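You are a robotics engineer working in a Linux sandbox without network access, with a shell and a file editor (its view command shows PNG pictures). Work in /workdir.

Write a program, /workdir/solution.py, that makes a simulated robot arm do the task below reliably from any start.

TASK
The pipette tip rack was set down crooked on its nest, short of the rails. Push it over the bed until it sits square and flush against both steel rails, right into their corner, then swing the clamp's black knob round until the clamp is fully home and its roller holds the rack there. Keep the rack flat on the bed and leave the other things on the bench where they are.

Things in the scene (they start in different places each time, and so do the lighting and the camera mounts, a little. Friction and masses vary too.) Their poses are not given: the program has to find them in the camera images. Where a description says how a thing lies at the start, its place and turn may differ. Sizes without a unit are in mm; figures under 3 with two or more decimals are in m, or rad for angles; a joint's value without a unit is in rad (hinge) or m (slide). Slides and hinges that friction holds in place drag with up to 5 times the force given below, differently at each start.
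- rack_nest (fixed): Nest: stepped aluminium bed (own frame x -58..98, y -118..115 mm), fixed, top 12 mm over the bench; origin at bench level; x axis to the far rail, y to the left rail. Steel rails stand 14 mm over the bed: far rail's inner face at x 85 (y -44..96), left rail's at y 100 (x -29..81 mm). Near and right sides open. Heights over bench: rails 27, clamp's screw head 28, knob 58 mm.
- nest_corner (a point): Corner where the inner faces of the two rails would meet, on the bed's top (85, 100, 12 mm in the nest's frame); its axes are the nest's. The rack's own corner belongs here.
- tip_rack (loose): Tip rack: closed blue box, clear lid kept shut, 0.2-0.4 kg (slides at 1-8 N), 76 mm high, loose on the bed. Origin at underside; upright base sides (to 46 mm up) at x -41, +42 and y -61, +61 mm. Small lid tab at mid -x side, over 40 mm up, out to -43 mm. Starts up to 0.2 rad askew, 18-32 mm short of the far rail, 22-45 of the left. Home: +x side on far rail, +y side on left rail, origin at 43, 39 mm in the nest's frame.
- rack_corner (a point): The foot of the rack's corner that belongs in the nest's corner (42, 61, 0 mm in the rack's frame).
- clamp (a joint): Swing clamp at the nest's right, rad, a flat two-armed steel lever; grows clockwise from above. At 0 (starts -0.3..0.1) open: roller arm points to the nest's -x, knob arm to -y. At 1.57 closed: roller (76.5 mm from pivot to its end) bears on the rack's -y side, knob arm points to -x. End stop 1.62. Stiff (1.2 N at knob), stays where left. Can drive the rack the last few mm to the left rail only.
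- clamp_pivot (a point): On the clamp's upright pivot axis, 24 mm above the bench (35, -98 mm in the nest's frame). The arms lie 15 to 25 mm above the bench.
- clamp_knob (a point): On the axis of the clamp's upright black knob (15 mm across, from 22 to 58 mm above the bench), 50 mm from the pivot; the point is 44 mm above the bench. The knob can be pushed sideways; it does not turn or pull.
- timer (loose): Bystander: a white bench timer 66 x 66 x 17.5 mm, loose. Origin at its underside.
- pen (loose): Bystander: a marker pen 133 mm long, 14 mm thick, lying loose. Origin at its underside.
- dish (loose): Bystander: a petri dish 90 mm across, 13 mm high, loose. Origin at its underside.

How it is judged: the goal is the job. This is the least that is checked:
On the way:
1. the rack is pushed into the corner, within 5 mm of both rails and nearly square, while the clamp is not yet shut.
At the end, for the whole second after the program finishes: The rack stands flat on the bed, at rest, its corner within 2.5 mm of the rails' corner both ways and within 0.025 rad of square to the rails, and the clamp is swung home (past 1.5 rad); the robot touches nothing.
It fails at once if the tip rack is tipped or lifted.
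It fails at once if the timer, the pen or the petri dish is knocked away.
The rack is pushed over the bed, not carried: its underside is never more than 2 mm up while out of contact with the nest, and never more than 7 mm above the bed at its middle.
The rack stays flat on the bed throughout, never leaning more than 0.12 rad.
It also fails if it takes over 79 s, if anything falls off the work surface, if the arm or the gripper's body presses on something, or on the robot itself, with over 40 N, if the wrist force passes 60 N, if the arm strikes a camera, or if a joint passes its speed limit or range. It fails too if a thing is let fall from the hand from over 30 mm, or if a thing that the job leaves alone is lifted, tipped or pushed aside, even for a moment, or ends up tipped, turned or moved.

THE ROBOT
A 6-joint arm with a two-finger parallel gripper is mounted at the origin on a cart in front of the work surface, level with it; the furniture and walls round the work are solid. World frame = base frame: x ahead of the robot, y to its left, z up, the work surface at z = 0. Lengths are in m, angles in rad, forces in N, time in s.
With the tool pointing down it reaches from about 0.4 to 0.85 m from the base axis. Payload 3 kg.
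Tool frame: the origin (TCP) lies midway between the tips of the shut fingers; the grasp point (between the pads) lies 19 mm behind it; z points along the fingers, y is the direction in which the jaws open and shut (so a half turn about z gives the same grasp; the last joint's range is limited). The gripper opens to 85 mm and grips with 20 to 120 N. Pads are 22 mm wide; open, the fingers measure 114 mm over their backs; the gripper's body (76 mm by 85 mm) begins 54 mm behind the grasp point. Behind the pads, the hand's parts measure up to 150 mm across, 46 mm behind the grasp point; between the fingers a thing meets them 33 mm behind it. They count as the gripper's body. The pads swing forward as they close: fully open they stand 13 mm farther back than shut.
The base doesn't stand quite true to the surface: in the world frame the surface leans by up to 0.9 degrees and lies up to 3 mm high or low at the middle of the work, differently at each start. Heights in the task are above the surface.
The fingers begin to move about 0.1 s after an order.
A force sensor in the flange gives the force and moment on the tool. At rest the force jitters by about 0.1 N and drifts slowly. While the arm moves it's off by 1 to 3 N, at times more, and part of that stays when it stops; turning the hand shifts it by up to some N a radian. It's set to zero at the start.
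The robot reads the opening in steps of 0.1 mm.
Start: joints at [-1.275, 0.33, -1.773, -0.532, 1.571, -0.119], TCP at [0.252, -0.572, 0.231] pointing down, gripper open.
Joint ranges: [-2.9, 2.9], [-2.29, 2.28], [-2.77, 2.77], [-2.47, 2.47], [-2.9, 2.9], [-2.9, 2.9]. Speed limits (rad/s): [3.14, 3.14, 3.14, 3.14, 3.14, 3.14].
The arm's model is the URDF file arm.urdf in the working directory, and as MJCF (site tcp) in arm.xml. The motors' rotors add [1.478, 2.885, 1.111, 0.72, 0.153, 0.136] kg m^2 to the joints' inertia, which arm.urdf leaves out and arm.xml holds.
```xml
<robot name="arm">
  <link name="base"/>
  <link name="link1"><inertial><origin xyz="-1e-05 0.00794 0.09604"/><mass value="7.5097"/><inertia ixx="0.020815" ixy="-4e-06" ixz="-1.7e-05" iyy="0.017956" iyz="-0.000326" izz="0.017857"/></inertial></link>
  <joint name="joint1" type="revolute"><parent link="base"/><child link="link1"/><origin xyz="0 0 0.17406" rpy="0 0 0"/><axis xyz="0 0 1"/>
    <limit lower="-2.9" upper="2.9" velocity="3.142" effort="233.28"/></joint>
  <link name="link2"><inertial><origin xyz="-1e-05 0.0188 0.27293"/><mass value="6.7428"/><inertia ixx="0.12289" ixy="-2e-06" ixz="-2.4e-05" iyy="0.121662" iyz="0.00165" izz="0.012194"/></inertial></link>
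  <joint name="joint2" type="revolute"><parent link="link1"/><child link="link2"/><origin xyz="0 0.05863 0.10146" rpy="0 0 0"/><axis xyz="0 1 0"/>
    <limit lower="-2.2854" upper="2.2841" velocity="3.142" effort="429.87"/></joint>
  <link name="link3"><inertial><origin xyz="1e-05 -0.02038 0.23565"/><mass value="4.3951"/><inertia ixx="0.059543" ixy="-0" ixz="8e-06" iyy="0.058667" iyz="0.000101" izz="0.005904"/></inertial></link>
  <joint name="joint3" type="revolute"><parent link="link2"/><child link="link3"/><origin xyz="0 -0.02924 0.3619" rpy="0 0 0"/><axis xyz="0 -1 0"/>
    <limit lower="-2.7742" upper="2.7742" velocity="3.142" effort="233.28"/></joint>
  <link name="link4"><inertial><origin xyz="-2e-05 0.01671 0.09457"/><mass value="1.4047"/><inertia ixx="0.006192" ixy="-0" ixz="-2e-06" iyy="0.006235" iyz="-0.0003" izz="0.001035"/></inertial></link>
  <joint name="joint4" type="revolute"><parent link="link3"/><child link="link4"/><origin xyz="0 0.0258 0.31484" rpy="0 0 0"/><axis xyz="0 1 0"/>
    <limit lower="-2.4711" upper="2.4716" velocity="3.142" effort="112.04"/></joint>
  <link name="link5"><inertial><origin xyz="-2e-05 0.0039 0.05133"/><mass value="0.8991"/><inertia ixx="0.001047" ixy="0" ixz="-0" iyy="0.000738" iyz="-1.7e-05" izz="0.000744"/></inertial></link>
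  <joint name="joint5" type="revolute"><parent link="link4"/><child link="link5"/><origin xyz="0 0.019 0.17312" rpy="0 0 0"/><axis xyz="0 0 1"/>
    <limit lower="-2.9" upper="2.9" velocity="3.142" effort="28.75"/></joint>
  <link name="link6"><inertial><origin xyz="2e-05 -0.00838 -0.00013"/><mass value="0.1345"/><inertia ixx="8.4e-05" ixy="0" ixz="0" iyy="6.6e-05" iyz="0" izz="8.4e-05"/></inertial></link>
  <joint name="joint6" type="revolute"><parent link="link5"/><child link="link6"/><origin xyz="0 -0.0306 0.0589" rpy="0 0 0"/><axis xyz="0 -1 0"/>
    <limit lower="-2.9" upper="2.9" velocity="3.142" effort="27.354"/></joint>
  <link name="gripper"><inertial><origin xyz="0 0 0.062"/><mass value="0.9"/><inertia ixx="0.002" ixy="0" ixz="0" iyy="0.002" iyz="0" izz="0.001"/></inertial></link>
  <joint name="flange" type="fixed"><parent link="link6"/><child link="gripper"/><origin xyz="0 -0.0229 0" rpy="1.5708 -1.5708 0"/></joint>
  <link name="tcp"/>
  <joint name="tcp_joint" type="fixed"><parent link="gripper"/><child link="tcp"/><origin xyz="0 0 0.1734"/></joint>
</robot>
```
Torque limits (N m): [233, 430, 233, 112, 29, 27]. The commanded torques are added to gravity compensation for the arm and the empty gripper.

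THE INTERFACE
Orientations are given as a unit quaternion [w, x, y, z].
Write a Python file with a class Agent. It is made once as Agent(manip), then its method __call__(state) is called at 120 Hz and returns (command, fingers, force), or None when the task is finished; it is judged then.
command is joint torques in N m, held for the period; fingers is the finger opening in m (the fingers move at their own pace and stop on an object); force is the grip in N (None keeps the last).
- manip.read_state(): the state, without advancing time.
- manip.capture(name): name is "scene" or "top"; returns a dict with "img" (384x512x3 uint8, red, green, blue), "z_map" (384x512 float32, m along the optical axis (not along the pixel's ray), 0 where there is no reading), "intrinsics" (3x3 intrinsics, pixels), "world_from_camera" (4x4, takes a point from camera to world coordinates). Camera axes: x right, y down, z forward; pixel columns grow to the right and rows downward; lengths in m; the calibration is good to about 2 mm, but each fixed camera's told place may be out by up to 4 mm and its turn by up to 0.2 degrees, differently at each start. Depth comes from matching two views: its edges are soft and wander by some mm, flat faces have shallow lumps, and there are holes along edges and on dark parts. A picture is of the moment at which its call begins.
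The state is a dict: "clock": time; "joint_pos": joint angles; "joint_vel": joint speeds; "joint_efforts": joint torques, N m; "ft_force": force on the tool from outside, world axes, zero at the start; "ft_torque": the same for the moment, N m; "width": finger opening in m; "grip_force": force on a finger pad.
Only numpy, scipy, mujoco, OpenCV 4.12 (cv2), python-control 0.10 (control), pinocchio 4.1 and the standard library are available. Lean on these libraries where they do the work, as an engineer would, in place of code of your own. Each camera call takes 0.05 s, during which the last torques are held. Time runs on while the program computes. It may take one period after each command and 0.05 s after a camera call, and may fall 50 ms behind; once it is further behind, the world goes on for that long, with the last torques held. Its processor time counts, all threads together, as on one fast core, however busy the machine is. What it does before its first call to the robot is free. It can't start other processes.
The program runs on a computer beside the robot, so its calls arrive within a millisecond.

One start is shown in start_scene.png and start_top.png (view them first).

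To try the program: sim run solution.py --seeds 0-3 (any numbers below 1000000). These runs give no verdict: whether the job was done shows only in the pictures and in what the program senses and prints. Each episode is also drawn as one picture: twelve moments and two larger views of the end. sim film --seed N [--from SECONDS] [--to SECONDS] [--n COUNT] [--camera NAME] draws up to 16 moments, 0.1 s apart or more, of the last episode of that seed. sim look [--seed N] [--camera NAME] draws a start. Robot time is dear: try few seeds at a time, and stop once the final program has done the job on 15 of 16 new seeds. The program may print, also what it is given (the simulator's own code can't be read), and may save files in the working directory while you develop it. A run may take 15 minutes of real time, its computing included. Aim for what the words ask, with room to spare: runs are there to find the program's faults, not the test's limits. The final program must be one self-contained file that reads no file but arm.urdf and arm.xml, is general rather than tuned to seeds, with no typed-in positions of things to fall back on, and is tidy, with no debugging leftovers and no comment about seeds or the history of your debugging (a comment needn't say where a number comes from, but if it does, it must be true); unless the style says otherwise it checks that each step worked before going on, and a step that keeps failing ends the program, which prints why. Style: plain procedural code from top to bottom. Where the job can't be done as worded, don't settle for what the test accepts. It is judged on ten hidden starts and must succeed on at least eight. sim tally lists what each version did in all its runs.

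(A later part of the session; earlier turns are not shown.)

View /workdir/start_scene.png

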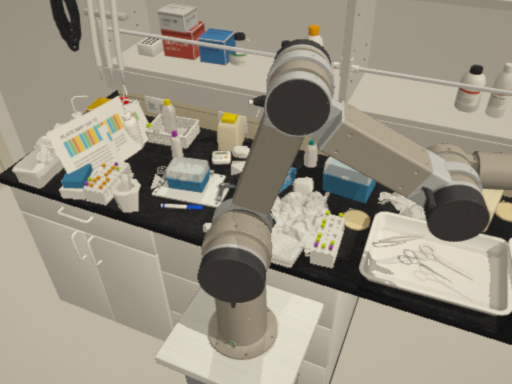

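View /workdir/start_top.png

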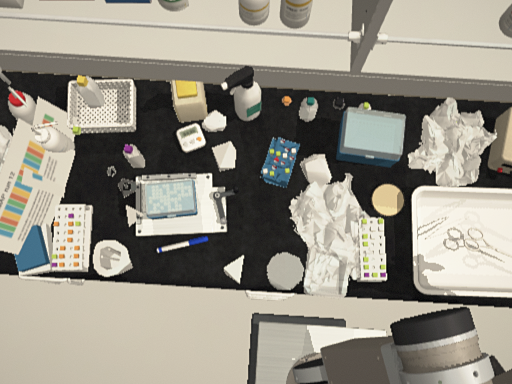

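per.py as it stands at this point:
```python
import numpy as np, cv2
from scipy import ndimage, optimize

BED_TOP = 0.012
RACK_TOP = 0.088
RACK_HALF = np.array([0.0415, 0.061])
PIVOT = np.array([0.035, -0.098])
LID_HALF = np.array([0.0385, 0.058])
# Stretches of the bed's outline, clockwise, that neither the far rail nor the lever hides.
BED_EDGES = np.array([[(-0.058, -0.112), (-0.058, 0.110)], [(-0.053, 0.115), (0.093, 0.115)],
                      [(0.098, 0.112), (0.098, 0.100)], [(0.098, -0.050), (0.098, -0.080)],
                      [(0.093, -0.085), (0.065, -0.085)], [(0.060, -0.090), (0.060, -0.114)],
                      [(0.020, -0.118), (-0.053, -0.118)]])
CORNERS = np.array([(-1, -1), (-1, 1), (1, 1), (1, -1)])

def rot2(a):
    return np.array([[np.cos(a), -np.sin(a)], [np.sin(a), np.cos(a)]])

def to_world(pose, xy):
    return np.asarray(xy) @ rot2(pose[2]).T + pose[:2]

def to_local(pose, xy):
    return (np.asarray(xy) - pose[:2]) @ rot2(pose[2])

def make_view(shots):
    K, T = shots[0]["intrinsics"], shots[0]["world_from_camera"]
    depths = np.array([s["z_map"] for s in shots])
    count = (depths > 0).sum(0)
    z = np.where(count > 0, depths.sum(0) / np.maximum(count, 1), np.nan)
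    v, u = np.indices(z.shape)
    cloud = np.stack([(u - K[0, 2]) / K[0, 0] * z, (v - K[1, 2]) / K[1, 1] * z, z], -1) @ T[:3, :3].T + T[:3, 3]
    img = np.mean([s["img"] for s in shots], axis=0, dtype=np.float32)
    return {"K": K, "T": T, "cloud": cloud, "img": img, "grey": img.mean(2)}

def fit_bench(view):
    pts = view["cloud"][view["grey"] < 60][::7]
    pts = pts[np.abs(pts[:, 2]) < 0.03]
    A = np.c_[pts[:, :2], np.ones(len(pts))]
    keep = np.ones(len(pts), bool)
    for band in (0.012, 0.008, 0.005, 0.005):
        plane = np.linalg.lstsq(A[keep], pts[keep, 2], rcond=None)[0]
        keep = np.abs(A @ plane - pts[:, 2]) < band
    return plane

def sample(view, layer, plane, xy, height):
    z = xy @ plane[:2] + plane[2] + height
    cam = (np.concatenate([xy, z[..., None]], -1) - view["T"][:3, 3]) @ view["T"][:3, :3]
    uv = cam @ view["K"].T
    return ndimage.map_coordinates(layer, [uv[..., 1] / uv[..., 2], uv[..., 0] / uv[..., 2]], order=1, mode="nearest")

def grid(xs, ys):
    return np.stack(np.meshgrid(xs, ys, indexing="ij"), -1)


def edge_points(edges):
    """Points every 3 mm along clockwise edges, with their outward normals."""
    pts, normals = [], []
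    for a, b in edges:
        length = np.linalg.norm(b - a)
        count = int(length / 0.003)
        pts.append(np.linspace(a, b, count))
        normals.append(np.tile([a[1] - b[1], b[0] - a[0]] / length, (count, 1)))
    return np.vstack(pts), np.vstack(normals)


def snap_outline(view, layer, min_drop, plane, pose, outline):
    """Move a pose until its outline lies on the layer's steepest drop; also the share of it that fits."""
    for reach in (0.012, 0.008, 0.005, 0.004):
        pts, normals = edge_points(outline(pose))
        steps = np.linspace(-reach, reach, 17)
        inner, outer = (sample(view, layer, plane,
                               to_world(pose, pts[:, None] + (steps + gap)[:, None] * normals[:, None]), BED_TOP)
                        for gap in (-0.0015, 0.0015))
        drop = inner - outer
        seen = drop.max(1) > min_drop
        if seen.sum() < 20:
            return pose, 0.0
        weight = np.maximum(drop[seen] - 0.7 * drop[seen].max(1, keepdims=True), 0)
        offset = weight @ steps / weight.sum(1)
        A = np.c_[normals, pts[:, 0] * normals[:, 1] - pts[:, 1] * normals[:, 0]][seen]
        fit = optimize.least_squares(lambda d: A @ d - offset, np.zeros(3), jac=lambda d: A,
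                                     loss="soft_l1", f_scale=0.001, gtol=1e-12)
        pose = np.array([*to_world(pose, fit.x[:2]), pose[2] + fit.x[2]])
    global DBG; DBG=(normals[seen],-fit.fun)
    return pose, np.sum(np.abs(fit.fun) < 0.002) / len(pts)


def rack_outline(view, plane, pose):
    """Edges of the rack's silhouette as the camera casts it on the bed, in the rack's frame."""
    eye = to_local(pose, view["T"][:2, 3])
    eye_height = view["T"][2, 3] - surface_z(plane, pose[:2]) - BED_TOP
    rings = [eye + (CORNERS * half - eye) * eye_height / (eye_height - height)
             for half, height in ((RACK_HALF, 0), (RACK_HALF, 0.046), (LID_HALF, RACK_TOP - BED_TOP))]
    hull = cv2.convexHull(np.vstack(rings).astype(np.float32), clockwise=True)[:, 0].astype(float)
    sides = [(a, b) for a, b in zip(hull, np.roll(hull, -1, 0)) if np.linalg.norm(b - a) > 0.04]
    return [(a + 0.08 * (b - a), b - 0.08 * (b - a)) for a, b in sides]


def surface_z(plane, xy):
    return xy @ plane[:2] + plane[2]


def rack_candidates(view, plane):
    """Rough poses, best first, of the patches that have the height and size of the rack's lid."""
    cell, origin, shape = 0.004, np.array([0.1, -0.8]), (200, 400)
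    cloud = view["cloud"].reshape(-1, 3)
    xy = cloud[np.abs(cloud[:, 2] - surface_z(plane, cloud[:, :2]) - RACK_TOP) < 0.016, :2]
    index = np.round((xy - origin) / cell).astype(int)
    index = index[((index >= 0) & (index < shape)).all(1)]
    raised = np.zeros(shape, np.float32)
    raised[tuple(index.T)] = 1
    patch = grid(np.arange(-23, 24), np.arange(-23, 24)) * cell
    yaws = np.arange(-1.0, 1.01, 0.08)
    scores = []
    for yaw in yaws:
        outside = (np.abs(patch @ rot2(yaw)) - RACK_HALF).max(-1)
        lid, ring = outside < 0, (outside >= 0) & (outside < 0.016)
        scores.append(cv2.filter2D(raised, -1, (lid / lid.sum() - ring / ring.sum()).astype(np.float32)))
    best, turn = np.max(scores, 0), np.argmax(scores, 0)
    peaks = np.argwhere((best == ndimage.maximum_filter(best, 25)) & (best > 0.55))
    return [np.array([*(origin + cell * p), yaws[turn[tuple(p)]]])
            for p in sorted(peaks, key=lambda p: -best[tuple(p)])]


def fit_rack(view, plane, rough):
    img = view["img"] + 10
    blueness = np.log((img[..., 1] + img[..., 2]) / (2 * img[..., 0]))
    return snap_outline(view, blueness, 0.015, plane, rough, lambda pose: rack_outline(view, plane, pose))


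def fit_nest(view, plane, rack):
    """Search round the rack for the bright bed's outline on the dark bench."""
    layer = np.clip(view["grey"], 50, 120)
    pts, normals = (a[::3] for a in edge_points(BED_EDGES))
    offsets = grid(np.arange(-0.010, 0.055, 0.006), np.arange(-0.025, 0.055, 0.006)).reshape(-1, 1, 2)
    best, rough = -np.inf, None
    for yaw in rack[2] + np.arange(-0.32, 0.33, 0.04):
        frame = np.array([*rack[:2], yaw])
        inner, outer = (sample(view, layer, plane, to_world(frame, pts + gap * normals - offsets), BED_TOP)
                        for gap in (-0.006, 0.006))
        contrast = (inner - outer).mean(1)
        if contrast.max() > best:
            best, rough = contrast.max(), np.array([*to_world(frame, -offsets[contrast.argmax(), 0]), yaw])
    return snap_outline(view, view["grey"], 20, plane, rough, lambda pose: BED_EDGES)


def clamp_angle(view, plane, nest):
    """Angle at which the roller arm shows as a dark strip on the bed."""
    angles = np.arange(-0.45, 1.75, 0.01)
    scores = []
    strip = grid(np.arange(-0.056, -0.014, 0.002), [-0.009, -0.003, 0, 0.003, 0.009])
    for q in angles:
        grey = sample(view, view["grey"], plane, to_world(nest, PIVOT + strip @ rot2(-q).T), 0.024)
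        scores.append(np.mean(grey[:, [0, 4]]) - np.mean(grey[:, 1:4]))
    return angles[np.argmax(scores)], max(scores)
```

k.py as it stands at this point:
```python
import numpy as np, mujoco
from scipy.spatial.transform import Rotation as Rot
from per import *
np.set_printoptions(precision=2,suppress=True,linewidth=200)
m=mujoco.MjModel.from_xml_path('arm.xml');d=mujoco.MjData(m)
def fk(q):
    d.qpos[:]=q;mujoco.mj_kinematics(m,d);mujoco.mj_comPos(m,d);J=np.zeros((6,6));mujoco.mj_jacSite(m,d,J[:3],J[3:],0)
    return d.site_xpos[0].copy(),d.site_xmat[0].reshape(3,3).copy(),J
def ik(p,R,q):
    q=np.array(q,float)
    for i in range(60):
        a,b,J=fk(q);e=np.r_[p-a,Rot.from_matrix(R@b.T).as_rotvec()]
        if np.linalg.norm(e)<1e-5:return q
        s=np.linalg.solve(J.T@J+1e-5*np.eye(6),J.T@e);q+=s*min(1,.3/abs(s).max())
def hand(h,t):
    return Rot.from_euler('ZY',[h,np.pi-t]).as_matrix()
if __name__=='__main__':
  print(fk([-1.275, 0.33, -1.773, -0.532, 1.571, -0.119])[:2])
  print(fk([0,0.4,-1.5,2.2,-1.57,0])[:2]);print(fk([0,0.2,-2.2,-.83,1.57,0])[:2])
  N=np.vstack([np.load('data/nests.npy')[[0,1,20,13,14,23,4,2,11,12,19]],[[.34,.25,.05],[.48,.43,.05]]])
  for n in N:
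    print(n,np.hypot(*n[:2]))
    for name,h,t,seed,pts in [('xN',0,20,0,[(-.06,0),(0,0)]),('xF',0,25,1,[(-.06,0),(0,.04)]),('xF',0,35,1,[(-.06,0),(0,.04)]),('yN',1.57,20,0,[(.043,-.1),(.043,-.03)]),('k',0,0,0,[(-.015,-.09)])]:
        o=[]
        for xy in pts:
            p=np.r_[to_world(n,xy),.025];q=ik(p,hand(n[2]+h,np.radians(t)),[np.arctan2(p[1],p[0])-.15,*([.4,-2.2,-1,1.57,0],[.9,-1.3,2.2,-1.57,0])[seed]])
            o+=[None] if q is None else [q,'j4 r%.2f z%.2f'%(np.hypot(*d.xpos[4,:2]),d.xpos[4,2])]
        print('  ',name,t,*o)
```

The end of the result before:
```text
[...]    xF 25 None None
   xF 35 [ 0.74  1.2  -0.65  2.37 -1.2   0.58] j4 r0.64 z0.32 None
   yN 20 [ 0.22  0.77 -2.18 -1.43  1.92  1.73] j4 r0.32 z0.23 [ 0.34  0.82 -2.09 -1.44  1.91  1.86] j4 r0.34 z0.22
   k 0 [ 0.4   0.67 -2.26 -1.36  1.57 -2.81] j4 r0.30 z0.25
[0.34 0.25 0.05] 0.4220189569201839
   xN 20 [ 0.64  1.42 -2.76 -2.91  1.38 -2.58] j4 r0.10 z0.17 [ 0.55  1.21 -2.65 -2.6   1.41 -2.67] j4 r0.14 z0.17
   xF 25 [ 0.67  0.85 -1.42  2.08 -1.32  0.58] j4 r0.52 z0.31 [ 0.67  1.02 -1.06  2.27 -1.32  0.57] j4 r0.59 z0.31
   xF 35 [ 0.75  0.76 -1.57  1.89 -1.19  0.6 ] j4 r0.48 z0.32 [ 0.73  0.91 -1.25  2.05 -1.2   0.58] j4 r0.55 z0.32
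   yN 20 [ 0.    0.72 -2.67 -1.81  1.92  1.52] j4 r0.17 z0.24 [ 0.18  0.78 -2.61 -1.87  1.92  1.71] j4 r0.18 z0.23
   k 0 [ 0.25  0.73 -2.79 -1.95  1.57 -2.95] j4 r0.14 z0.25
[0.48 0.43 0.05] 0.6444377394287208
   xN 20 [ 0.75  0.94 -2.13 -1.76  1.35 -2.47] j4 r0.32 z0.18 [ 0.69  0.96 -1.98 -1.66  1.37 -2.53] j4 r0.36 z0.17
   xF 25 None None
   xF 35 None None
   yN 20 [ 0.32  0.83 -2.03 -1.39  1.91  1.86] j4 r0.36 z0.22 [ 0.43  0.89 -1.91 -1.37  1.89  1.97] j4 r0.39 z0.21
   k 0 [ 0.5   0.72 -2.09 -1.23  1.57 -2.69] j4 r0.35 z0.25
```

```bash
cd /workdir; cat > solution.py <<'E'
"""Seat the tip rack in the corner of its nest and swing the clamp home.

The top camera finds the nest, the rack and the clamp. Two spread fingertips push the rack low
down, first to the far rail and then to the left rail, each time until the wrist feels the rail.
One finger pad then walks the knob round to the end stop. A new picture checks every step.
Planar poses are (x, y, yaw); heights are above the bench.
"""
from types import SimpleNamespace

import cv2
import mujoco
import numpy as np
from scipy import ndimage, optimize
from scipy.interpolate import CubicSpline
from scipy.spatial.transform import Rotation

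# Nest, rack and clamp, in the nest's frame.
BED_TOP = 0.012
RACK_TOP = 0.088
RACK_HALF = np.array([0.0415, 0.061])
RACK_HOME = np.array([0.043, 0.039])
RACK_FACE_HOME = np.array([0.002, -0.022])  # the pushed faces of the seated rack
PIVOT = np.array([0.035, -0.098])
KNOB_ARM = 0.050
KNOB_RADIUS = 0.0075
CLAMP_STOP = 1.62
FAR, LEFT = 0, 1  # each rail goes by the nest axis that points at it
RAIL_NAMES = ("far rail", "left rail")

# Outlines as the camera sees them: clockwise stretches of the bed's edge, and the rack's
# half sizes at three heights over the bed.
BED_EDGES = np.array([[(-0.058, -0.112), (-0.058, 0.110)], [(-0.053, 0.115), (0.093, 0.115)],
                      [(0.098, 0.112), (0.098, 0.100)], [(0.098, -0.050), (0.098, -0.080)],
                      [(0.093, -0.085), (0.065, -0.085)], [(0.060, -0.090), (0.060, -0.114)],
                      [(0.020, -0.118), (-0.053, -0.118)]])
RACK_RINGS = [((0.040, 0.061), 0.0), ((0.040, 0.062), 0.046), ((0.036, 0.056), 0.076)]
CORNERS = np.array([(-1, -1), (-1, 1), (1, 1), (1, -1)])

# Hand.
PAD_HALF = 0.011
PUSH_OPENINGS = (0.050, 0.040)
KNOB_OPENING = 0.040
GRIP = 80.0
HOVER = RACK_TOP + 0.030
PUSH_HIGH = BED_TOP + 0.020  # fingertips clear the clamp and things beside the bed
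PUSH_LOW = BED_TOP + 0.006  # fingertips press about level with the rails
KNOB_TIP_HEIGHT = 0.036
STANDOFF = 0.014

# Forces that end a guarded move.
BUMP_FORCE = 12.0
TOUCH_FORCE = 4.0
SEAT_FORCE = 15.0
STOP_FORCE = 22.0

# Arm. The two wrist postures seed the inverse kinematics for joints 2 to 5.
PERIOD = 1 / 120
BANDWIDTH = 28.0
PARK = np.array([-0.3, 0.05, -2.0, -0.48, 1.57, 0.0])
WRIST_OUT = (0.6, -2.3, -1.5, 1.57)
WRIST_IN = (0.9, -1.3, 2.1, -1.57)
PUSH_POSTURES = [(WRIST_OUT, 0.35), (WRIST_OUT, 0.28), (WRIST_IN, 0.44), (WRIST_IN, 0.52), (WRIST_IN, 0.61)]
KNOB_POSTURES = [(WRIST_OUT, 0.0), (WRIST_OUT, 0.13), (WRIST_OUT, 0.26)]


class Failure(Exception):
    """The job cannot go on; the message says why."""


# ---------------------------------------------------------------- plane geometry

def rot2(angle):
    return np.array([[np.cos(angle), -np.sin(angle)], [np.sin(angle), np.cos(angle)]])


def to_world(pose, xy):
    return np.asarray(xy) @ rot2(pose[2]).T + pose[:2]


def to_local(pose, xy):
    return (np.asarray(xy) - pose[:2]) @ rot2(pose[2])


def grid(xs, ys):
    return np.stack(np.meshgrid(xs, ys, indexing="ij"), -1)


def surface_z(plane, xy):
    return xy @ plane[:2] + plane[2]


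# ---------------------------------------------------------------- vision

def make_view(shots):
    """Average some pictures from one camera into an image and a world point cloud."""
    K, T = shots[0]["intrinsics"], shots[0]["world_from_camera"]
    depths = np.array([shot["z_map"] for shot in shots])
    count = (depths > 0).sum(0)
    z = np.where(count > 0, depths.sum(0) / np.maximum(count, 1), np.nan)
    v, u = np.indices(z.shape)
    cloud = np.stack([(u - K[0, 2]) / K[0, 0] * z, (v - K[1, 2]) / K[1, 1] * z, z], -1) @ T[:3, :3].T + T[:3, 3]
    img = np.mean([shot["img"] for shot in shots], axis=0, dtype=np.float32)
    return SimpleNamespace(K=K, T=T, cloud=cloud, img=img, grey=img.mean(2))


def fit_bench(view):
    """Plane z = a x + b y + c through the dark bench top."""
    pts = view.cloud[view.grey < 70][::7]
    pts = pts[np.abs(pts[:, 2]) < 0.03]
    if len(pts) < 200:
        raise Failure("the bench top is not in view")
    A = np.c_[pts[:, :2], np.ones(len(pts))]
    keep = np.ones(len(pts), bool)
    for band in (0.012, 0.008, 0.005, 0.005):
        plane = np.linalg.lstsq(A[keep], pts[keep, 2], rcond=None)[0]
        keep = np.abs(A @ plane - pts[:, 2]) < band
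    return plane


def sample(view, layer, plane, xy, height):
    """Values of an image layer at world points that lie at a height over the bench."""
    z = surface_z(plane, xy) + height
    uv = (np.concatenate([xy, z[..., None]], -1) - view.T[:3, 3]) @ view.T[:3, :3] @ view.K.T
    return ndimage.map_coordinates(layer, [uv[..., 1] / uv[..., 2], uv[..., 0] / uv[..., 2]],
                                   order=1, mode="nearest")


def edge_points(edges):
    """Points every 3 mm along clockwise edges, with their outward normals."""
    pts, normals = [], []
    for a, b in edges:
        length = np.linalg.norm(b - a)
        count = int(length / 0.003)
        pts.append(np.linspace(a, b, count))
        normals.append(np.tile([a[1] - b[1], b[0] - a[0]] / length, (count, 1)))
    return np.vstack(pts), np.vstack(normals)


def snap_outline(view, layer, min_drop, plane, pose, outline):
    """Move a pose until its outline lies on the layer's steepest drop; also give the share that fits."""
    for reach in (0.012, 0.008, 0.005, 0.004):
        pts, normals = edge_points(outline(pose))
        steps = np.linspace(-reach, reach, 17)
        across = pts[:, None] + steps[:, None] * normals[:, None]
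        inner, outer = (sample(view, layer, plane, to_world(pose, across + gap * normals[:, None]), BED_TOP)
                        for gap in (-0.0015, 0.0015))
        drop = inner - outer
        seen = drop.max(1) > min_drop
        if seen.sum() < 20:
            return pose, 0.0
        weight = np.maximum(drop[seen] - 0.7 * drop[seen].max(1, keepdims=True), 0)
        offset = weight @ steps / weight.sum(1)
        A = np.c_[normals, pts[:, 0] * normals[:, 1] - pts[:, 1] * normals[:, 0]][seen]
        fit = optimize.least_squares(lambda d: A @ d - offset, np.zeros(3), jac=lambda d: A,
                                     loss="soft_l1", f_scale=0.001, gtol=1e-12)
        pose = np.array([*to_world(pose, fit.x[:2]), pose[2] + fit.x[2]])
    return pose, np.sum(np.abs(fit.fun) < 0.003) / len(pts)


def rack_candidates(view, plane):
    """Rough poses, best first, of the patches that have the height and size of the rack's lid."""
    cell, origin, shape = 0.004, np.array([0.1, -0.8]), (200, 400)
    cloud = view.cloud.reshape(-1, 3)
    xy = cloud[np.abs(cloud[:, 2] - surface_z(plane, cloud[:, :2]) - RACK_TOP) < 0.016, :2]
    index = np.round((xy - origin) / cell).astype(int)
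    index = index[((index >= 0) & (index < shape)).all(1)]
    raised = np.zeros(shape, np.float32)
    raised[tuple(index.T)] = 1
    patch = grid(np.arange(-23, 24), np.arange(-23, 24)) * cell
    yaws = np.arange(-1.0, 1.01, 0.08)
    scores = []
    for yaw in yaws:
        outside = (np.abs(patch @ rot2(yaw)) - RACK_HALF).max(-1)
        lid, ring = outside < 0, (outside >= 0) & (outside < 0.016)
        scores.append(cv2.filter2D(raised, -1, (lid / lid.sum() - ring / ring.sum()).astype(np.float32)))
    best, turn = np.max(scores, 0), np.argmax(scores, 0)
    peaks = np.argwhere((best == ndimage.maximum_filter(best, 25)) & (best > 0.5))
    return [np.array([*(origin + cell * p), yaws[turn[tuple(p)]]])
            for p in sorted(peaks, key=lambda p: -best[tuple(p)])]


def rack_outline(view, plane, pose):
    """Edges of the rack's silhouette as the camera casts it on the bed, in the rack's frame."""
    eye = to_local(pose, view.T[:2, 3])
    eye_height = view.T[2, 3] - surface_z(plane, pose[:2]) - BED_TOP
    rings = [eye + (CORNERS * half - eye) * eye_height / (eye_height - height) for half, height in RACK_RINGS]
    hull = cv2.convexHull(np.vstack(rings).astype(np.float32), clockwise=True)[:, 0].astype(float)
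    sides = [(a, b) for a, b in zip(hull, np.roll(hull, -1, 0)) if np.linalg.norm(b - a) > 0.04]
    return [(a + 0.08 * (b - a), b - 0.08 * (b - a)) for a, b in sides]


def fit_rack(view, plane, rough):
    """Refine the rack's pose on the edge of its blue tint."""
    img = view.img + 10
    blueness = np.log((img[..., 1] + img[..., 2]) / (2 * img[..., 0]))
    return snap_outline(view, blueness, 0.015, plane, rough, lambda pose: rack_outline(view, plane, pose))


def fit_nest(view, plane, rack):
    """Search round the rack for the outline of the bright bed on the dark bench."""
    layer = np.clip(view.grey, 50, 120)
    pts, normals = (a[::3] for a in edge_points(BED_EDGES))
    offsets = grid(np.arange(-0.010, 0.055, 0.006), np.arange(-0.025, 0.055, 0.006)).reshape(-1, 1, 2)
    best, rough = -np.inf, None
    for yaw in rack[2] + np.arange(-0.40, 0.41, 0.04):
        frame = np.array([*rack[:2], yaw])
        inner, outer = (sample(view, layer, plane, to_world(frame, pts + gap * normals - offsets), BED_TOP)
                        for gap in (-0.006, 0.006))
        contrast = (inner - outer).mean(1)
        if contrast.max() > best:
            best, rough = contrast.max(), np.array([*to_world(frame, -offsets[contrast.argmax(), 0]), yaw])
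    return snap_outline(view, view.grey, 20, plane, rough, lambda pose: BED_EDGES)


def fit_clamp(view, plane, nest):
    """Angle at which the roller arm shows as a dark strip on the bed, and the strip's contrast."""
    angles = np.arange(-0.45, 1.75, 0.01)
    strip = grid(np.arange(-0.056, -0.014, 0.002), [-0.009, -0.003, 0, 0.003, 0.009])
    strips = np.array([PIVOT + strip @ rot2(angle) for angle in angles])
    shade = np.log(sample(view, view.grey, plane, to_world(nest, strips), 0.024) + 10)
    contrast = shade[..., [0, 4]].mean((1, 2)) - shade[..., 1:4].mean((1, 2))
    return angles[contrast.argmax()], contrast.max()


def find_nest(view):
    """The bench's plane and the pose of the nest that carries a rack, or None."""
    plane = fit_bench(view)
    for rough in rack_candidates(view, plane):
        nest, share = fit_nest(view, plane, rough)
        if share > 0.6:
            return plane, nest
    return None


def find_rack_and_clamp(view, plane, nest):
    """The rack's pose in the nest's frame and the clamp's angle, or None."""
    clamp, contrast = fit_clamp(view, plane, nest)
    for rough in rack_candidates(view, plane):
        if np.linalg.norm(rough[:2] - nest[:2]) < 0.1:
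            rack, share = fit_rack(view, plane, rough)
            if share > 0.35 and contrast > 0.1:
                return np.array([*to_local(nest, rack[:2]), rack[2] - nest[2]]), clamp
    return None


# ---------------------------------------------------------------- kinematics

def forward(bot, q):
    """Position, rotation and Jacobian of the TCP."""
    bot.data.qpos[:] = q
    mujoco.mj_kinematics(bot.model, bot.data)
    mujoco.mj_comPos(bot.model, bot.data)
    jacobian = np.zeros((6, 6))
    tcp = bot.data.site("tcp")
    mujoco.mj_jacSite(bot.model, bot.data, jacobian[:3], jacobian[3:], tcp.id)
    return tcp.xpos.copy(), tcp.xmat.reshape(3, 3).copy(), jacobian


def solve_path(bot, poses, q):
    """Joint angles for a run of TCP poses, each solved from the one before, or None if out of reach."""
    path = []
    for position, rotation in poses:
        for _ in range(40):
            p, R, J = forward(bot, q)
            error = np.r_[position - p, Rotation.from_matrix(rotation @ R.T).as_rotvec()]
            if np.linalg.norm(error) < 1e-5:
                break
            step = np.linalg.solve(J.T @ J + 1e-6 * np.eye(6), J.T @ error)
            q = q + step * min(1, 0.4 / np.abs(step).max())
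        else:
            return None
        path.append(q)
    return np.array(path)


def room(bot, q):
    """Margin, in about rad, to the joint limits, to a straight elbow and to the wrist meeting the base."""
    forward(bot, q)
    wrist_gap = np.linalg.norm(bot.data.body("link4").xpos[:2]) - 0.14
    return min(np.min(bot.model.jnt_range[:, 1] - np.abs(q)), -q[2] - 0.4, 5 * wrist_gap)


def choose_posture(bot, postures, poses_for):
    """The first posture with ample room on the poses, else the roomiest: its lean, half turn and first joints."""
    best, best_room = None, 0.04
    for wrist, lean in postures:
        for turn in (0.0, np.pi):
            poses = poses_for(lean, turn)
            x, y, _ = poses[0][0]
            path = solve_path(bot, poses, np.array([np.arctan2(y, x) - 0.15, *wrist, 0.0]))
            margin = -1 if path is None else min(0.22, *(room(bot, q) for q in path))
            if margin > best_room:
                best, best_room = (lean, turn, path[0]), margin
        if best_room >= 0.22:
            break
    if best is None:
        raise Failure("the nest is out of the arm's reach")
    return best


def hand_pose(site, xy, height, heading, lean, turn, opening):
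    """TCP pose with the fingertips centred on xy in the nest's frame and their lowest edge at a height.

    The jaws open square to the heading and the hand leans back from it.
    """
    xy = to_world(site.nest, xy + site.felt[:2])
    z = surface_z(site.plane, xy) + site.felt[2] + height + PAD_HALF * np.sin(lean)
    rotation = Rotation.from_euler("ZYZ", [site.nest[2] + heading, np.pi - lean, turn]).as_matrix()
    pad_setback = 0.013 * (opening / 0.085) ** 2.5
    return np.array([*xy, z]) + pad_setback * rotation[:, 2], rotation


# ---------------------------------------------------------------- motion
# These are generators: each yield hands out one period's command.

def servo(bot, q, qd, qdd):
    """One period of computed-torque PID control."""
    state = bot.state
    error = q - state["joint_pos"]
    bot.data.qpos[:], bot.data.qvel[:] = state["joint_pos"], qd
    mujoco.mj_forward(bot.model, bot.data)
    bot.integral = np.clip(bot.integral + error * PERIOD, -0.004, 0.004)
    wanted = (qdd + 1.8 * BANDWIDTH * (qd - state["joint_vel"]) + BANDWIDTH ** 2 * error
              + 0.2 * BANDWIDTH ** 3 * bot.integral)
    torque = np.zeros(6)
    mujoco.mj_mulM(bot.model, bot.data, torque, wanted)
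    bot.target = q
    yield torque + bot.data.qfrc_bias, bot.opening, GRIP
    bot.force += 0.4 * (bot.state["ft_force"] - bot.force)


def hold(bot, seconds):
    for _ in range(round(seconds / PERIOD)):
        yield from servo(bot, bot.target, np.zeros(6), np.zeros(6))


def follow(bot, path, seconds, ramp, force_limit=np.inf):
    """Run evenly through joint waypoints, easing in and out. True if a force over the limit stopped it."""
    t = np.arange(0, seconds + PERIOD, PERIOD)
    progress = np.cumsum(np.sin(np.pi / 2 * np.clip(np.minimum(t, t[-1] - t) / ramp, 0, 1)) ** 2)
    q = CubicSpline(np.linspace(0, 1, len(path)), path)(progress / progress[-1])
    qd = np.gradient(q, PERIOD, axis=0)
    qdd = np.gradient(qd, PERIOD, axis=0)
    tare = bot.force.copy()
    for k in range(len(t)):
        yield from servo(bot, q[k], qd[k], qdd[k])
        if np.linalg.norm(bot.force - tare) > force_limit:
            bot.target = bot.state["joint_pos"].copy()
            return True
    return False


def swing(bot, goal, arch=0.3):
    """Free move in joint space, arched up at the shoulder to pass over the bench."""
    s = np.linspace(0, 1, 9)
    path = bot.target + np.outer(s, goal - bot.target)
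    path[:, 1] -= 4 * arch * s * (1 - s)
    seconds = 0.8 + max(np.abs(goal - bot.target).max() / 1.7, abs(goal[0] - bot.target[0]) / 1.1, 0.8)
    yield from follow(bot, path, seconds, 0.8)
    yield from hold(bot, 0.2)


def trace(bot, poses, speed, force_limit=np.inf):
    """Move the TCP through evenly spaced poses. True if a force over the limit stopped it."""
    path = solve_path(bot, poses, bot.target)
    if path is None or min(room(bot, q) for q in path) < 0.01:
        raise Failure("a move would take the arm out of its range")
    length = np.linalg.norm(np.diff([position for position, _ in poses], axis=0), axis=1).sum()
    return (yield from follow(bot, path, length / speed + 0.3, 0.3, force_limit))


def slide(bot, goal, speed, force_limit=np.inf):
    """Straight move to a TCP position, keeping the hand's turn. True if a force stopped it."""
    start, rotation, _ = forward(bot, bot.target)
    return (yield from trace(bot, [(p, rotation) for p in np.linspace(start, goal, 6)], speed, force_limit))


def tcp_now(bot):
    return forward(bot, bot.state["joint_pos"])[0]


def rise(bot, hover):
    """Lift the hand straight up to the height of a hover pose."""
    position = forward(bot, bot.target)[0]
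    yield from slide(bot, np.array([*position[:2], hover[0][2]]), 0.12)


# ---------------------------------------------------------------- the job's steps

def look(bot, find, what):
    """Take pictures with the arm at rest until `find` gives a result."""
    for _ in range(3):
        yield from hold(bot, 0.1)
        yield np.zeros(6), bot.opening, GRIP  # held while the pictures are taken and studied
        found = find(make_view([bot.manip.capture("top") for _ in range(3)]))
        yield np.zeros(6), bot.opening, GRIP
        bot.target = bot.state["joint_pos"].copy()
        if found is not None:
            return found
    raise Failure(f"cannot find {what} in the top camera's picture")


def inspect(bot, site):
    """Where the rack and the clamp are now."""
    rack, clamp = yield from look(bot, lambda view: find_rack_and_clamp(view, site.plane, site.nest),
                                  "the rack and the clamp")
    gaps = 1000 * (RACK_HOME - rack[:2])
    print(f"{bot.state['clock']:.1f} s: rack {gaps[FAR]:.1f} mm from the far rail, {gaps[LEFT]:.1f} mm from "
          f"the left rail, {rack[2]:.3f} rad askew; clamp at {clamp:.2f} rad")
    return rack, clamp


def is_against(rack, rail):
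    return abs(RACK_HOME[rail] - rack[rail]) < 0.004 and abs(rack[2]) < 0.06


def feel_height(bot, site, pose, rack):
    """Touch the rack's lid lightly to correct the height that the camera gave."""
    yield from slide(bot, pose(rack[:2], RACK_TOP + 0.014)[0], 0.08, BUMP_FORCE)
    yield from hold(bot, 0.2)
    if not (yield from slide(bot, pose(rack[:2], RACK_TOP - 0.014)[0], 0.012, TOUCH_FORCE)):
        raise Failure("the fingers did not meet the rack's lid")
    site.felt[2] += tcp_now(bot)[2] - pose(rack[:2], RACK_TOP)[0][2]
    site.height_known = True
    yield from rise(bot, pose(rack[:2], HOVER))


def push_rack(bot, site, rack, rail):
    """Push the rack against one rail with two fingertips. True if it stopped firmly where the rail should be."""
    ahead, heading, opening = np.eye(2)[rail], rail * np.pi / 2, PUSH_OPENINGS[rail]
    face = rack[:2] - rot2(rack[2]) @ (RACK_HALF * ahead)
    start = face - (STANDOFF + PAD_HALF + (opening / 2 + 0.015) * abs(np.tan(rack[2]))) * ahead
    seat = face + (RACK_FACE_HOME[rail] - face[rail]) * ahead
    if rail == LEFT:  # creep towards the far rail, so that the rack stays on it
        seat[FAR] += 0.002

    def key_poses(lean, turn):
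        stops = [(start, HOVER), (start, PUSH_HIGH), (seat, PUSH_LOW), (seat, HOVER)]
        if not site.height_known:
            stops.insert(0, (rack[:2], HOVER))
        return [hand_pose(site, xy, height, heading, lean, turn, opening) for xy, height in stops]

    def pose(xy, height):
        return hand_pose(site, xy, height, heading, lean, turn, opening)

    lean, turn, first = choose_posture(bot, PUSH_POSTURES, key_poses)
    bot.opening = opening
    yield from swing(bot, first)
    if not site.height_known:
        yield from feel_height(bot, site, pose, rack)
        yield from slide(bot, pose(start, HOVER)[0], 0.12)

    seated = False
    if (yield from slide(bot, pose(start, PUSH_HIGH)[0], 0.07, BUMP_FORCE)):
        print("the fingers met something on their way down beside the rack")
    else:
        yield from hold(bot, 0.2)
        end = seat - PAD_HALF * np.cos(lean) * ahead
        line = np.linspace(start, end + 0.013 * ahead, 20)
        heights = np.interp(end[rail] - line[:, rail], [0.018, 0.035], [PUSH_LOW, PUSH_HIGH])
        stopped = yield from trace(bot, [pose(xy, h) for xy, h in zip(line, heights)], 0.016, SEAT_FORCE)
        direction = np.array([*rot2(site.nest[2]) @ ahead, 0])
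        beyond = (tcp_now(bot) - pose(end, PUSH_LOW)[0]) @ direction
        seated = stopped and abs(beyond) < 0.012
        print(f"push to the {RAIL_NAMES[rail]} {'stopped' if stopped else 'met no stop'} "
              f"{1000 * beyond:+.1f} mm from the expected place")
        if seated:
            site.felt[rail] += beyond
        yield from slide(bot, tcp_now(bot) - 0.008 * direction, 0.03)
    yield from rise(bot, pose(start, HOVER))
    yield from swing(bot, PARK)
    return seated


def close_clamp(bot, site, clamp):
    """Straddle the knob and walk it round with one pad. True if it stopped firmly at the end stop."""
    lead = KNOB_OPENING / 2 - KNOB_RADIUS
    start, end = clamp - lead / KNOB_ARM, CLAMP_STOP + 0.12

    def knob_pose(angle, height, lean, turn):
        xy = PIVOT + rot2(-angle) @ [-lead, -KNOB_ARM]
        return hand_pose(site, xy, height, -np.pi / 2 - angle, lean, turn, KNOB_OPENING)

    def key_poses(lean, turn):
        stops = [(start, HOVER), *((a, KNOB_TIP_HEIGHT) for a in np.linspace(start, end, 4)), (end, HOVER)]
        return [knob_pose(angle, height, lean, turn) for angle, height in stops]

    def arc(a, b):
        return [knob_pose(angle, KNOB_TIP_HEIGHT, lean, turn) for angle in np.linspace(a, b, 16)]

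    lean, turn, first = choose_posture(bot, KNOB_POSTURES, key_poses)
    bot.opening = KNOB_OPENING
    yield from swing(bot, first)

    closed = False
    if (yield from slide(bot, knob_pose(start, KNOB_TIP_HEIGHT, lean, turn)[0], 0.07, BUMP_FORCE)):
        print("the fingers met something on their way down round the knob")
    else:
        yield from hold(bot, 0.2)
        stopped = yield from trace(bot, arc(start, end), 0.018, STOP_FORCE)
        angles = np.arange(start, end, 0.02)
        tcp = tcp_now(bot)
        reached = min(angles, key=lambda a: np.linalg.norm(knob_pose(a, KNOB_TIP_HEIGHT, lean, turn)[0] - tcp))
        closed = stopped and reached > CLAMP_STOP - 0.08
        print(f"the knob {'stopped' if stopped else 'met no stop'} at {reached:.2f} rad")
        yield from trace(bot, arc(reached, reached - 0.2), 0.03)
    yield from rise(bot, knob_pose(start, HOVER, lean, turn))
    yield from swing(bot, PARK)
    return closed


def job(bot):
    plane, nest = yield from look(bot, find_nest, "the nest with its rack")
    # `felt` is what touch adds to the camera's idea of the nest's place, along the nest's axes.
    site = SimpleNamespace(plane=plane, nest=nest, felt=np.zeros(3), height_known=False)
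    rack, clamp = yield from inspect(bot, site)
    yield from swing(bot, PARK, arch=0.0)

    seated, pushes = [False, False], 0
    while not all(seated):
        rail = seated.index(False)
        if pushes == 4:
            raise Failure(f"the rack will not seat against the {RAIL_NAMES[rail]}")
        pushes += 1
        seated[rail] = yield from push_rack(bot, site, rack, rail)
        rack, clamp = yield from inspect(bot, site)
        seated = [seated[r] and is_against(rack, r) for r in (FAR, LEFT)]

    for _ in range(2):
        closed = yield from close_clamp(bot, site, clamp)
        rack, clamp = yield from inspect(bot, site)
        if closed and clamp > 1.5:
            break
    else:
        raise Failure("the clamp will not go home")
    if not (is_against(rack, FAR) and is_against(rack, LEFT)):
        raise Failure("the rack left the corner as the clamp closed")
    yield from hold(bot, 0.2)
    print("done: the rack is in the corner and the clamp is home")


class Agent:
    def __init__(self, manip):
        model = mujoco.MjModel.from_xml_path("arm.xml")
        model.opt.gravity[:] = 0  # the robot adds gravity compensation itself
        self.bot = SimpleNamespace(manip=manip, model=model, data=mujoco.MjData(model), state=None, target=None,
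                                   integral=np.zeros(6), force=np.zeros(3), opening=0.085)
        self.commands = job(self.bot)

    def __call__(self, state):
        self.bot.state = state
        if self.bot.target is None:
            self.bot.target = state["joint_pos"].copy()
        try:
            return next(self.commands, None)
        except Failure as reason:
            print(f"giving up: {reason}")
            return None
E
cat > hook.py <<'E'

import pickle as _p, time as _t
_A=Agent; _mv=make_view; _cp=choose_posture; _L={'log':[],'shots':[]}
def make_view(shots):
    _L['shots'].append(shots); return _mv(shots)
def choose_posture(*a):
    r=_cp(*a); print('posture',r[0],round(r[1],2),np.round(r[2],2)); return r
class Agent(_A):
    def __call__(self,s):
        c=_A.__call__(self,s)
        _L['log'].append(np.r_[s['clock'],s['joint_pos'],self.bot.target,s['ft_force'],s['width'],c[0] if c else np.zeros(6)])
        if c is None:
            f='data/r_%d.pkl'%int(_t.time()*1e6);_p.dump(_L,open(f,'wb'));print(f)
        return c
E
cat > dev.sh <<'E'
cat solution.py hook.py > dev.py; sim run dev.py --seeds $1 | tee run.log
python - <<'P'
import re,os
for b in re.split(r'(?=^seed \d+:)',open('run.log').read(),flags=re.M):
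    m=re.search(r'seed (\d+):.*?(data/r_\d+.pkl)',b,re.S)
    if m: os.rename(m[2],f'data/run{m[1]}.pkl')
P
E
cat > off.py <<'E'
# offline kinematic dry run: perfect tracking, checks postures and transit clearance
import solution as S, numpy as np, time, itertools
from types import SimpleNamespace as NS
np.set_printoptions(precision=2,suppress=True,linewidth=200)
bot=S.Agent(None).bot
def drain(g):
    try:
        while 1: next(g)
    except StopIteration as e: return e.value
info=[]
def follow(bot,path,seconds,ramp,fl=np.inf):
    if len(path)==9:
        q=S.CubicSpline(np.linspace(0,1,9),path)(np.linspace(0,1,60));P=[];W=[]
        for x in q: P.append(S.forward(bot,x)[0]);W.append(bot.data.xpos[5:,].copy())
        P=np.array(P);W=np.array(W);info.append((P[:,2].min(),W[...,2].min(),max(P[:,0].max(),W[...,0].max()),np.abs(np.diff(q,axis=0)).max()*59/(seconds-ramp)))
    bot.T+=seconds;bot.target=path[-1];bot.state={'joint_pos':path[-1]};return fl in(S.TOUCH_FORCE,)
    yield
def hold(b,s):
    b.T+=s;return
    yield
S.follow=follow;S.hold=hold;S.print=lambda *a:None
cp=S.choose_posture;ch=[]
def c2(b,p,f):
    t=time.time();r=cp(b,p,f);path=S.solve_path(b,f(*r[:2]),r[2]);ch.append('%s%.2f m%.2f %dms'%('O' if r[2][4]>0 else 'I',r[0],min(S.room(b,q) for q in path),1e3*(time.time()-t)));return r
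S.choose_posture=c2
N=list(np.load('data/nests.npy'))+[np.array(x) for x in itertools.product((.33,.40,.49),(.23,.29,.35,.44),(0.,.4))]
for n in N:
    site=NS(plane=np.zeros(3),nest=n,felt=np.zeros(3),height_known=False);bot.target=S.PARK;bot.T=0;ch.clear();info.clear()
    try:
        drain(S.push_rack(bot,site,np.array([.008,.005,.22]),0));site.felt[:]=0;drain(S.push_rack(bot,site,np.array([.043,-.008,0]),1));drain(S.close_clamp(bot,site,-.3));I=np.array(info)
        print(n,ch,'minz',I[:,:2].min(0),'maxx,v',I[:,2:].max(0),round(bot.T,1))
    except S.Failure as e: print(n,ch,e)
E
python off.py
```

```text
[0.36 0.24 0.38] ['I0.52 m0.22 25ms', 'O0.35 m0.34 6ms', 'O0.13 m0.22 16ms'] minz [0.11 0.26] maxx,v [0.55 1.7 ] 45.6
[0.34 0.27 0.36] ['I0.61 m0.33 29ms', 'O0.35 m0.29 6ms', 'O0.26 m0.23 23ms'] minz [0.11 0.25] maxx,v [0.53 1.7 ] 45.6
[0.35 0.41 0.08] ['O0.35 m0.26 7ms', 'O0.35 m0.34 6ms', 'O0.00 m0.26 9ms'] minz [0.1  0.27] maxx,v [0.55 1.7 ] 45.1
[0.43 0.38 0.24] ['O0.35 m0.27 7ms', 'O0.35 m0.61 6ms', 'O0.00 m0.46 9ms'] minz [0.1  0.27] maxx,v [0.57 2.13] 43.8
[0.4  0.32 0.07] ['O0.28 m0.16 29ms', 'O0.35 m0.38 6ms', 'O0.00 m0.25 9ms'] minz [0.1  0.27] maxx,v [0.55 2.13] 43.7
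[0.35 0.38 0.12] ['O0.28 m0.20 32ms', 'O0.35 m0.33 6ms', 'O0.00 m0.23 9ms'] minz [0.1  0.27] maxx,v [0.55 1.77] 44.1
[0.41 0.38 0.2 ] ['O0.35 m0.26 7ms', 'O0.35 m0.53 6ms', 'O0.00 m0.40 9ms'] minz [0.1  0.27] maxx,v [0.56 2.04] 43.9
[0.4  0.35 0.13] ['O0.28 m0.21 32ms', 'O0.35 m0.44 6ms', 'O0.00 m0.31 9ms'] minz [0.1  0.27] maxx,v [0.55 2.05] 43.8
[0.36 0.38 0.31] ['O0.28 m0.16 29ms', 'O0.35 m0.46 6ms', 'O0.00 m0.32 9ms'] minz [0.1  0.27] maxx,v [0.55 1.88] 43.9
[0.43 0.41 0.31] ['O0.35 m0.33 7ms', 'O0.35 m0.69 6ms', 'O0.00 m0.53 9ms'] minz [0.1  0.27] maxx,v [0.57 2.05] 43.9
[0.39 0.35 0.09] ['O0.28 m0.20 33ms', 'O0.35 m0.38 6ms', 'O0.00 m0.27 9ms'] minz [0.1  0.27] maxx,v [0.55 1.96] 43.9
[0.37 0.42 0.06] ['O0.35 m0.32 7ms', 'O0.35 m0.40 6ms', 'O0.00 m0.33 8ms'] minz [0.1  0.27] maxx,v [0.56 1.76] 45.1
[0.48 0.35 0.26] ['O0.35 m0.33 7ms', 'O0.35 m0.76 6ms', 'O0.00 m0.58 8ms'] minz [0.1  0.27] maxx,v [0.59 2.3 ] 43.6
[0.36 0.33 0.14] ['I0.61 m0.10 29ms', 'O0.35 m0.29 6ms', 'O0.13 m0.26 16ms'] minz [0.11 0.25] maxx,v [0.55 1.7 ] 45.5
[0.35 0.35 0.34] ['I0.61 m0.14 29ms', 'O0.35 m0.39 6ms', 'O0.00 m0.24 8ms'] minz [0.11 0.25] maxx,v [0.56 1.7 ] 45.5
[0.37 0.43 0.17] ['O0.35 m0.32 7ms', 'O0.35 m0.48 5ms', 'O0.00 m0.38 8ms'] minz [0.1  0.27] maxx,v [0.56 1.79] 45.2
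[0.4  0.37 0.3 ] ['O0.28 m0.23 12ms', 'O0.35 m0.56 5ms', 'O0.00 m0.40 8ms'] minz [0.1  0.27] maxx,v [0.56 2.01] 43.8
[0.37 0.38 0.17] ['O0.28 m0.22 12ms', 'O0.35 m0.41 5ms', 'O0.00 m0.29 9ms'] minz [0.1  0.27] maxx,v [0.55 1.74] 45.2
[0.42 0.35 0.08] ['O0.35 m0.24 7ms', 'O0.35 m0.46 6ms', 'O0.00 m0.34 9ms'] minz [0.1  0.27] maxx,v [0.56 1.78] 45.2
[0.46 0.36 0.07] ['O0.35 m0.26 7ms', 'O0.35 m0.60 6ms', 'O0.00 m0.48 7ms'] minz [0.1  0.27] maxx,v [0.57 1.87] 45.3
[0.37 0.28 0.21] ['I0.61 m0.23 21ms', 'O0.35 m0.30 6ms', 'O0.13 m0.23 13ms'] minz [0.11 0.25] maxx,v [0.54 1.7 ] 45.5
[0.35 0.37 0.05] ['O0.28 m0.19 25ms', 'O0.35 m0.27 5ms', 'O0.13 m0.27 11ms'] minz [0.1  0.27] maxx,v [0.55 1.77] 44.1
[0.39 0.41 0.33] ['O0.35 m0.28 5ms', 'O0.35 m0.61 4ms', 'O0.00 m0.47 7ms'] minz [0.1  0.27] maxx,v [0.57 1.94] 44.0
[0.34 0.36 0.09] ['O0.28 m0.13 19ms', 'O0.35 m0.25 4ms', 'O0.13 m0.24 15ms'] minz [0.1  0.27] maxx,v [0.55 1.8 ] 44.1
[0.33 0.23 0.  ] ['I0.61 m0.30 21ms'] the nest is out of the arm's reach
[0.33 0.23 0.4 ] ['I0.52 m0.30 22ms', 'O0.35 m0.23 4ms', 'O0.26 m0.15 17ms'] minz [0.11 0.26] maxx,v [0.53 1.7 ] 45.7
[0.33 0.29 0.  ] ['I0.61 m0.16 19ms', 'O0.28 m0.09 17ms', 'O0.26 m0.10 19ms'] minz [0.11 0.25] maxx,v [0.53 1.79] 45.0
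[0.33 0.29 0.4 ] ['I0.61 m0.33 20ms', 'O0.35 m0.29 3ms', 'O0.26 m0.23 16ms'] minz [0.11 0.25] maxx,v [0.53 1.7 ] 45.6
[0.33 0.35 0.  ] ['O0.28 m0.11 20ms', 'O0.28 m0.18 17ms', 'O0.26 m0.20 17ms'] minz [0.1  0.27] maxx,v [0.54 1.74] 44.1
[0.33 0.35 0.4 ] ['I0.61 m0.20 21ms', 'O0.35 m0.37 4ms', 'O0.13 m0.29 12ms'] minz [0.11 0.25] maxx,v [0.55 1.7 ] 45.5
[0.33 0.44 0.  ] ['O0.35 m0.35 5ms', 'O0.35 m0.30 5ms', 'O0.00 m0.26 8ms'] minz [0.1  0.27] maxx,v [0.55 1.7 ] 45.1
[0.33 0.44 0.4 ] ['O0.35 m0.23 8ms', 'O0.35 m0.52 4ms', 'O0.00 m0.38 10ms'] minz [0.1  0.27] maxx,v [0.56 1.73] 44.3
[0.4  0.23 0.  ] ['I0.61 m0.21 20ms', 'O0.35 m0.25 4ms', 'O0.26 m0.24 16ms'] minz [0.11 0.25] maxx,v [0.55 1.7 ] 45.5
[0.4  0.23 0.4 ] ['I0.61 m0.31 24ms', 'O0.35 m0.44 5ms', 'O0.00 m0.24 6ms'] minz [0.11 0.25] maxx,v [0.56 1.78] 45.8
[0.4  0.29 0.  ] ['O0.28 m0.10 28ms', 'O0.35 m0.29 4ms', 'O0.13 m0.27 12ms'] minz [0.1  0.27] maxx,v [0.55 2.12] 43.7
[0.4  0.29 0.4 ] ['I0.61 m0.22 23ms', 'O0.35 m0.51 4ms', 'O0.00 m0.31 10ms'] minz [0.11 0.25] maxx,v [0.58 1.83] 45.6
[0.4  0.35 0.  ] ['O0.28 m0.24 8ms', 'O0.35 m0.36 4ms', 'O0.00 m0.26 6ms'] minz [0.1  0.27] maxx,v [0.55 1.73] 45.2
[0.4  0.35 0.4 ] ['O0.28 m0.15 22ms', 'O0.35 m0.58 4ms', 'O0.00 m0.40 8ms'] minz [0.1  0.27] maxx,v [0.56 2.14] 43.6
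[0.4  0.44 0.  ] ['O0.35 m0.46 6ms', 'O0.35 m0.49 7ms', 'O0.00 m0.43 7ms'] minz [0.1  0.27] maxx,v [0.57 1.82] 45.1
[0.4  0.44 0.4 ] ['O0.35 m0.35 5ms', 'O0.35 m0.72 4ms', 'O0.00 m0.56 7ms'] minz [0.1  0.27] maxx,v [0.57 1.93] 44.0
[0.49 0.23 0.  ] ['O0.28 m0.20 22ms', 'O0.35 m0.54 5ms', 'O0.00 m0.39 9ms'] minz [0.1  0.27] maxx,v [0.57 2.17] 43.6
[0.49 0.23 0.4 ] ['O0.28 m0.16 23ms', 'O0.35 m0.73 4ms', 'O0.00 m0.45 6ms'] minz [0.1  0.27] maxx,v [0.61 2.18] 43.5
[0.49 0.29 0.  ] ['O0.35 m0.29 5ms', 'O0.35 m0.58 4ms', 'O0.00 m0.44 6ms'] minz [0.1  0.27] maxx,v [0.58 2.26] 43.7
[0.49 0.29 0.4 ] ['O0.28 m0.26 9ms', 'O0.35 m0.80 4ms', 'O0.00 m0.54 6ms'] minz [0.1  0.27] maxx,v [0.61 2.21] 43.5
[0.49 0.35 0.  ] ['O0.35 m0.29 5ms', 'O0.35 m0.64 4ms', 'O0.00 m0.52 6ms'] minz [0.1  0.27] maxx,v [0.59 1.9 ] 45.3
[0.49 0.35 0.4 ] ['O0.35 m0.34 5ms', 'O0.35 m0.88 4ms', 'O0.00 m0.64 6ms'] minz [0.1  0.27] maxx,v [0.61 2.31] 43.5
[0.49 0.44 0.  ] ['O0.35 m0.41 5ms', 'O0.35 m0.76 5ms', 'O0.00 m0.68 7ms'] minz [0.1  0.27] maxx,v [0.6  2.01] 45.2
[0.49 0.44 0.4 ] ['O0.35 m0.54 6ms', 'O0.35 m0.98 4ms', 'O0.00 m0.77 6ms'] minz [0.1  0.27] maxx,v [0.62 2.21] 43.7
```

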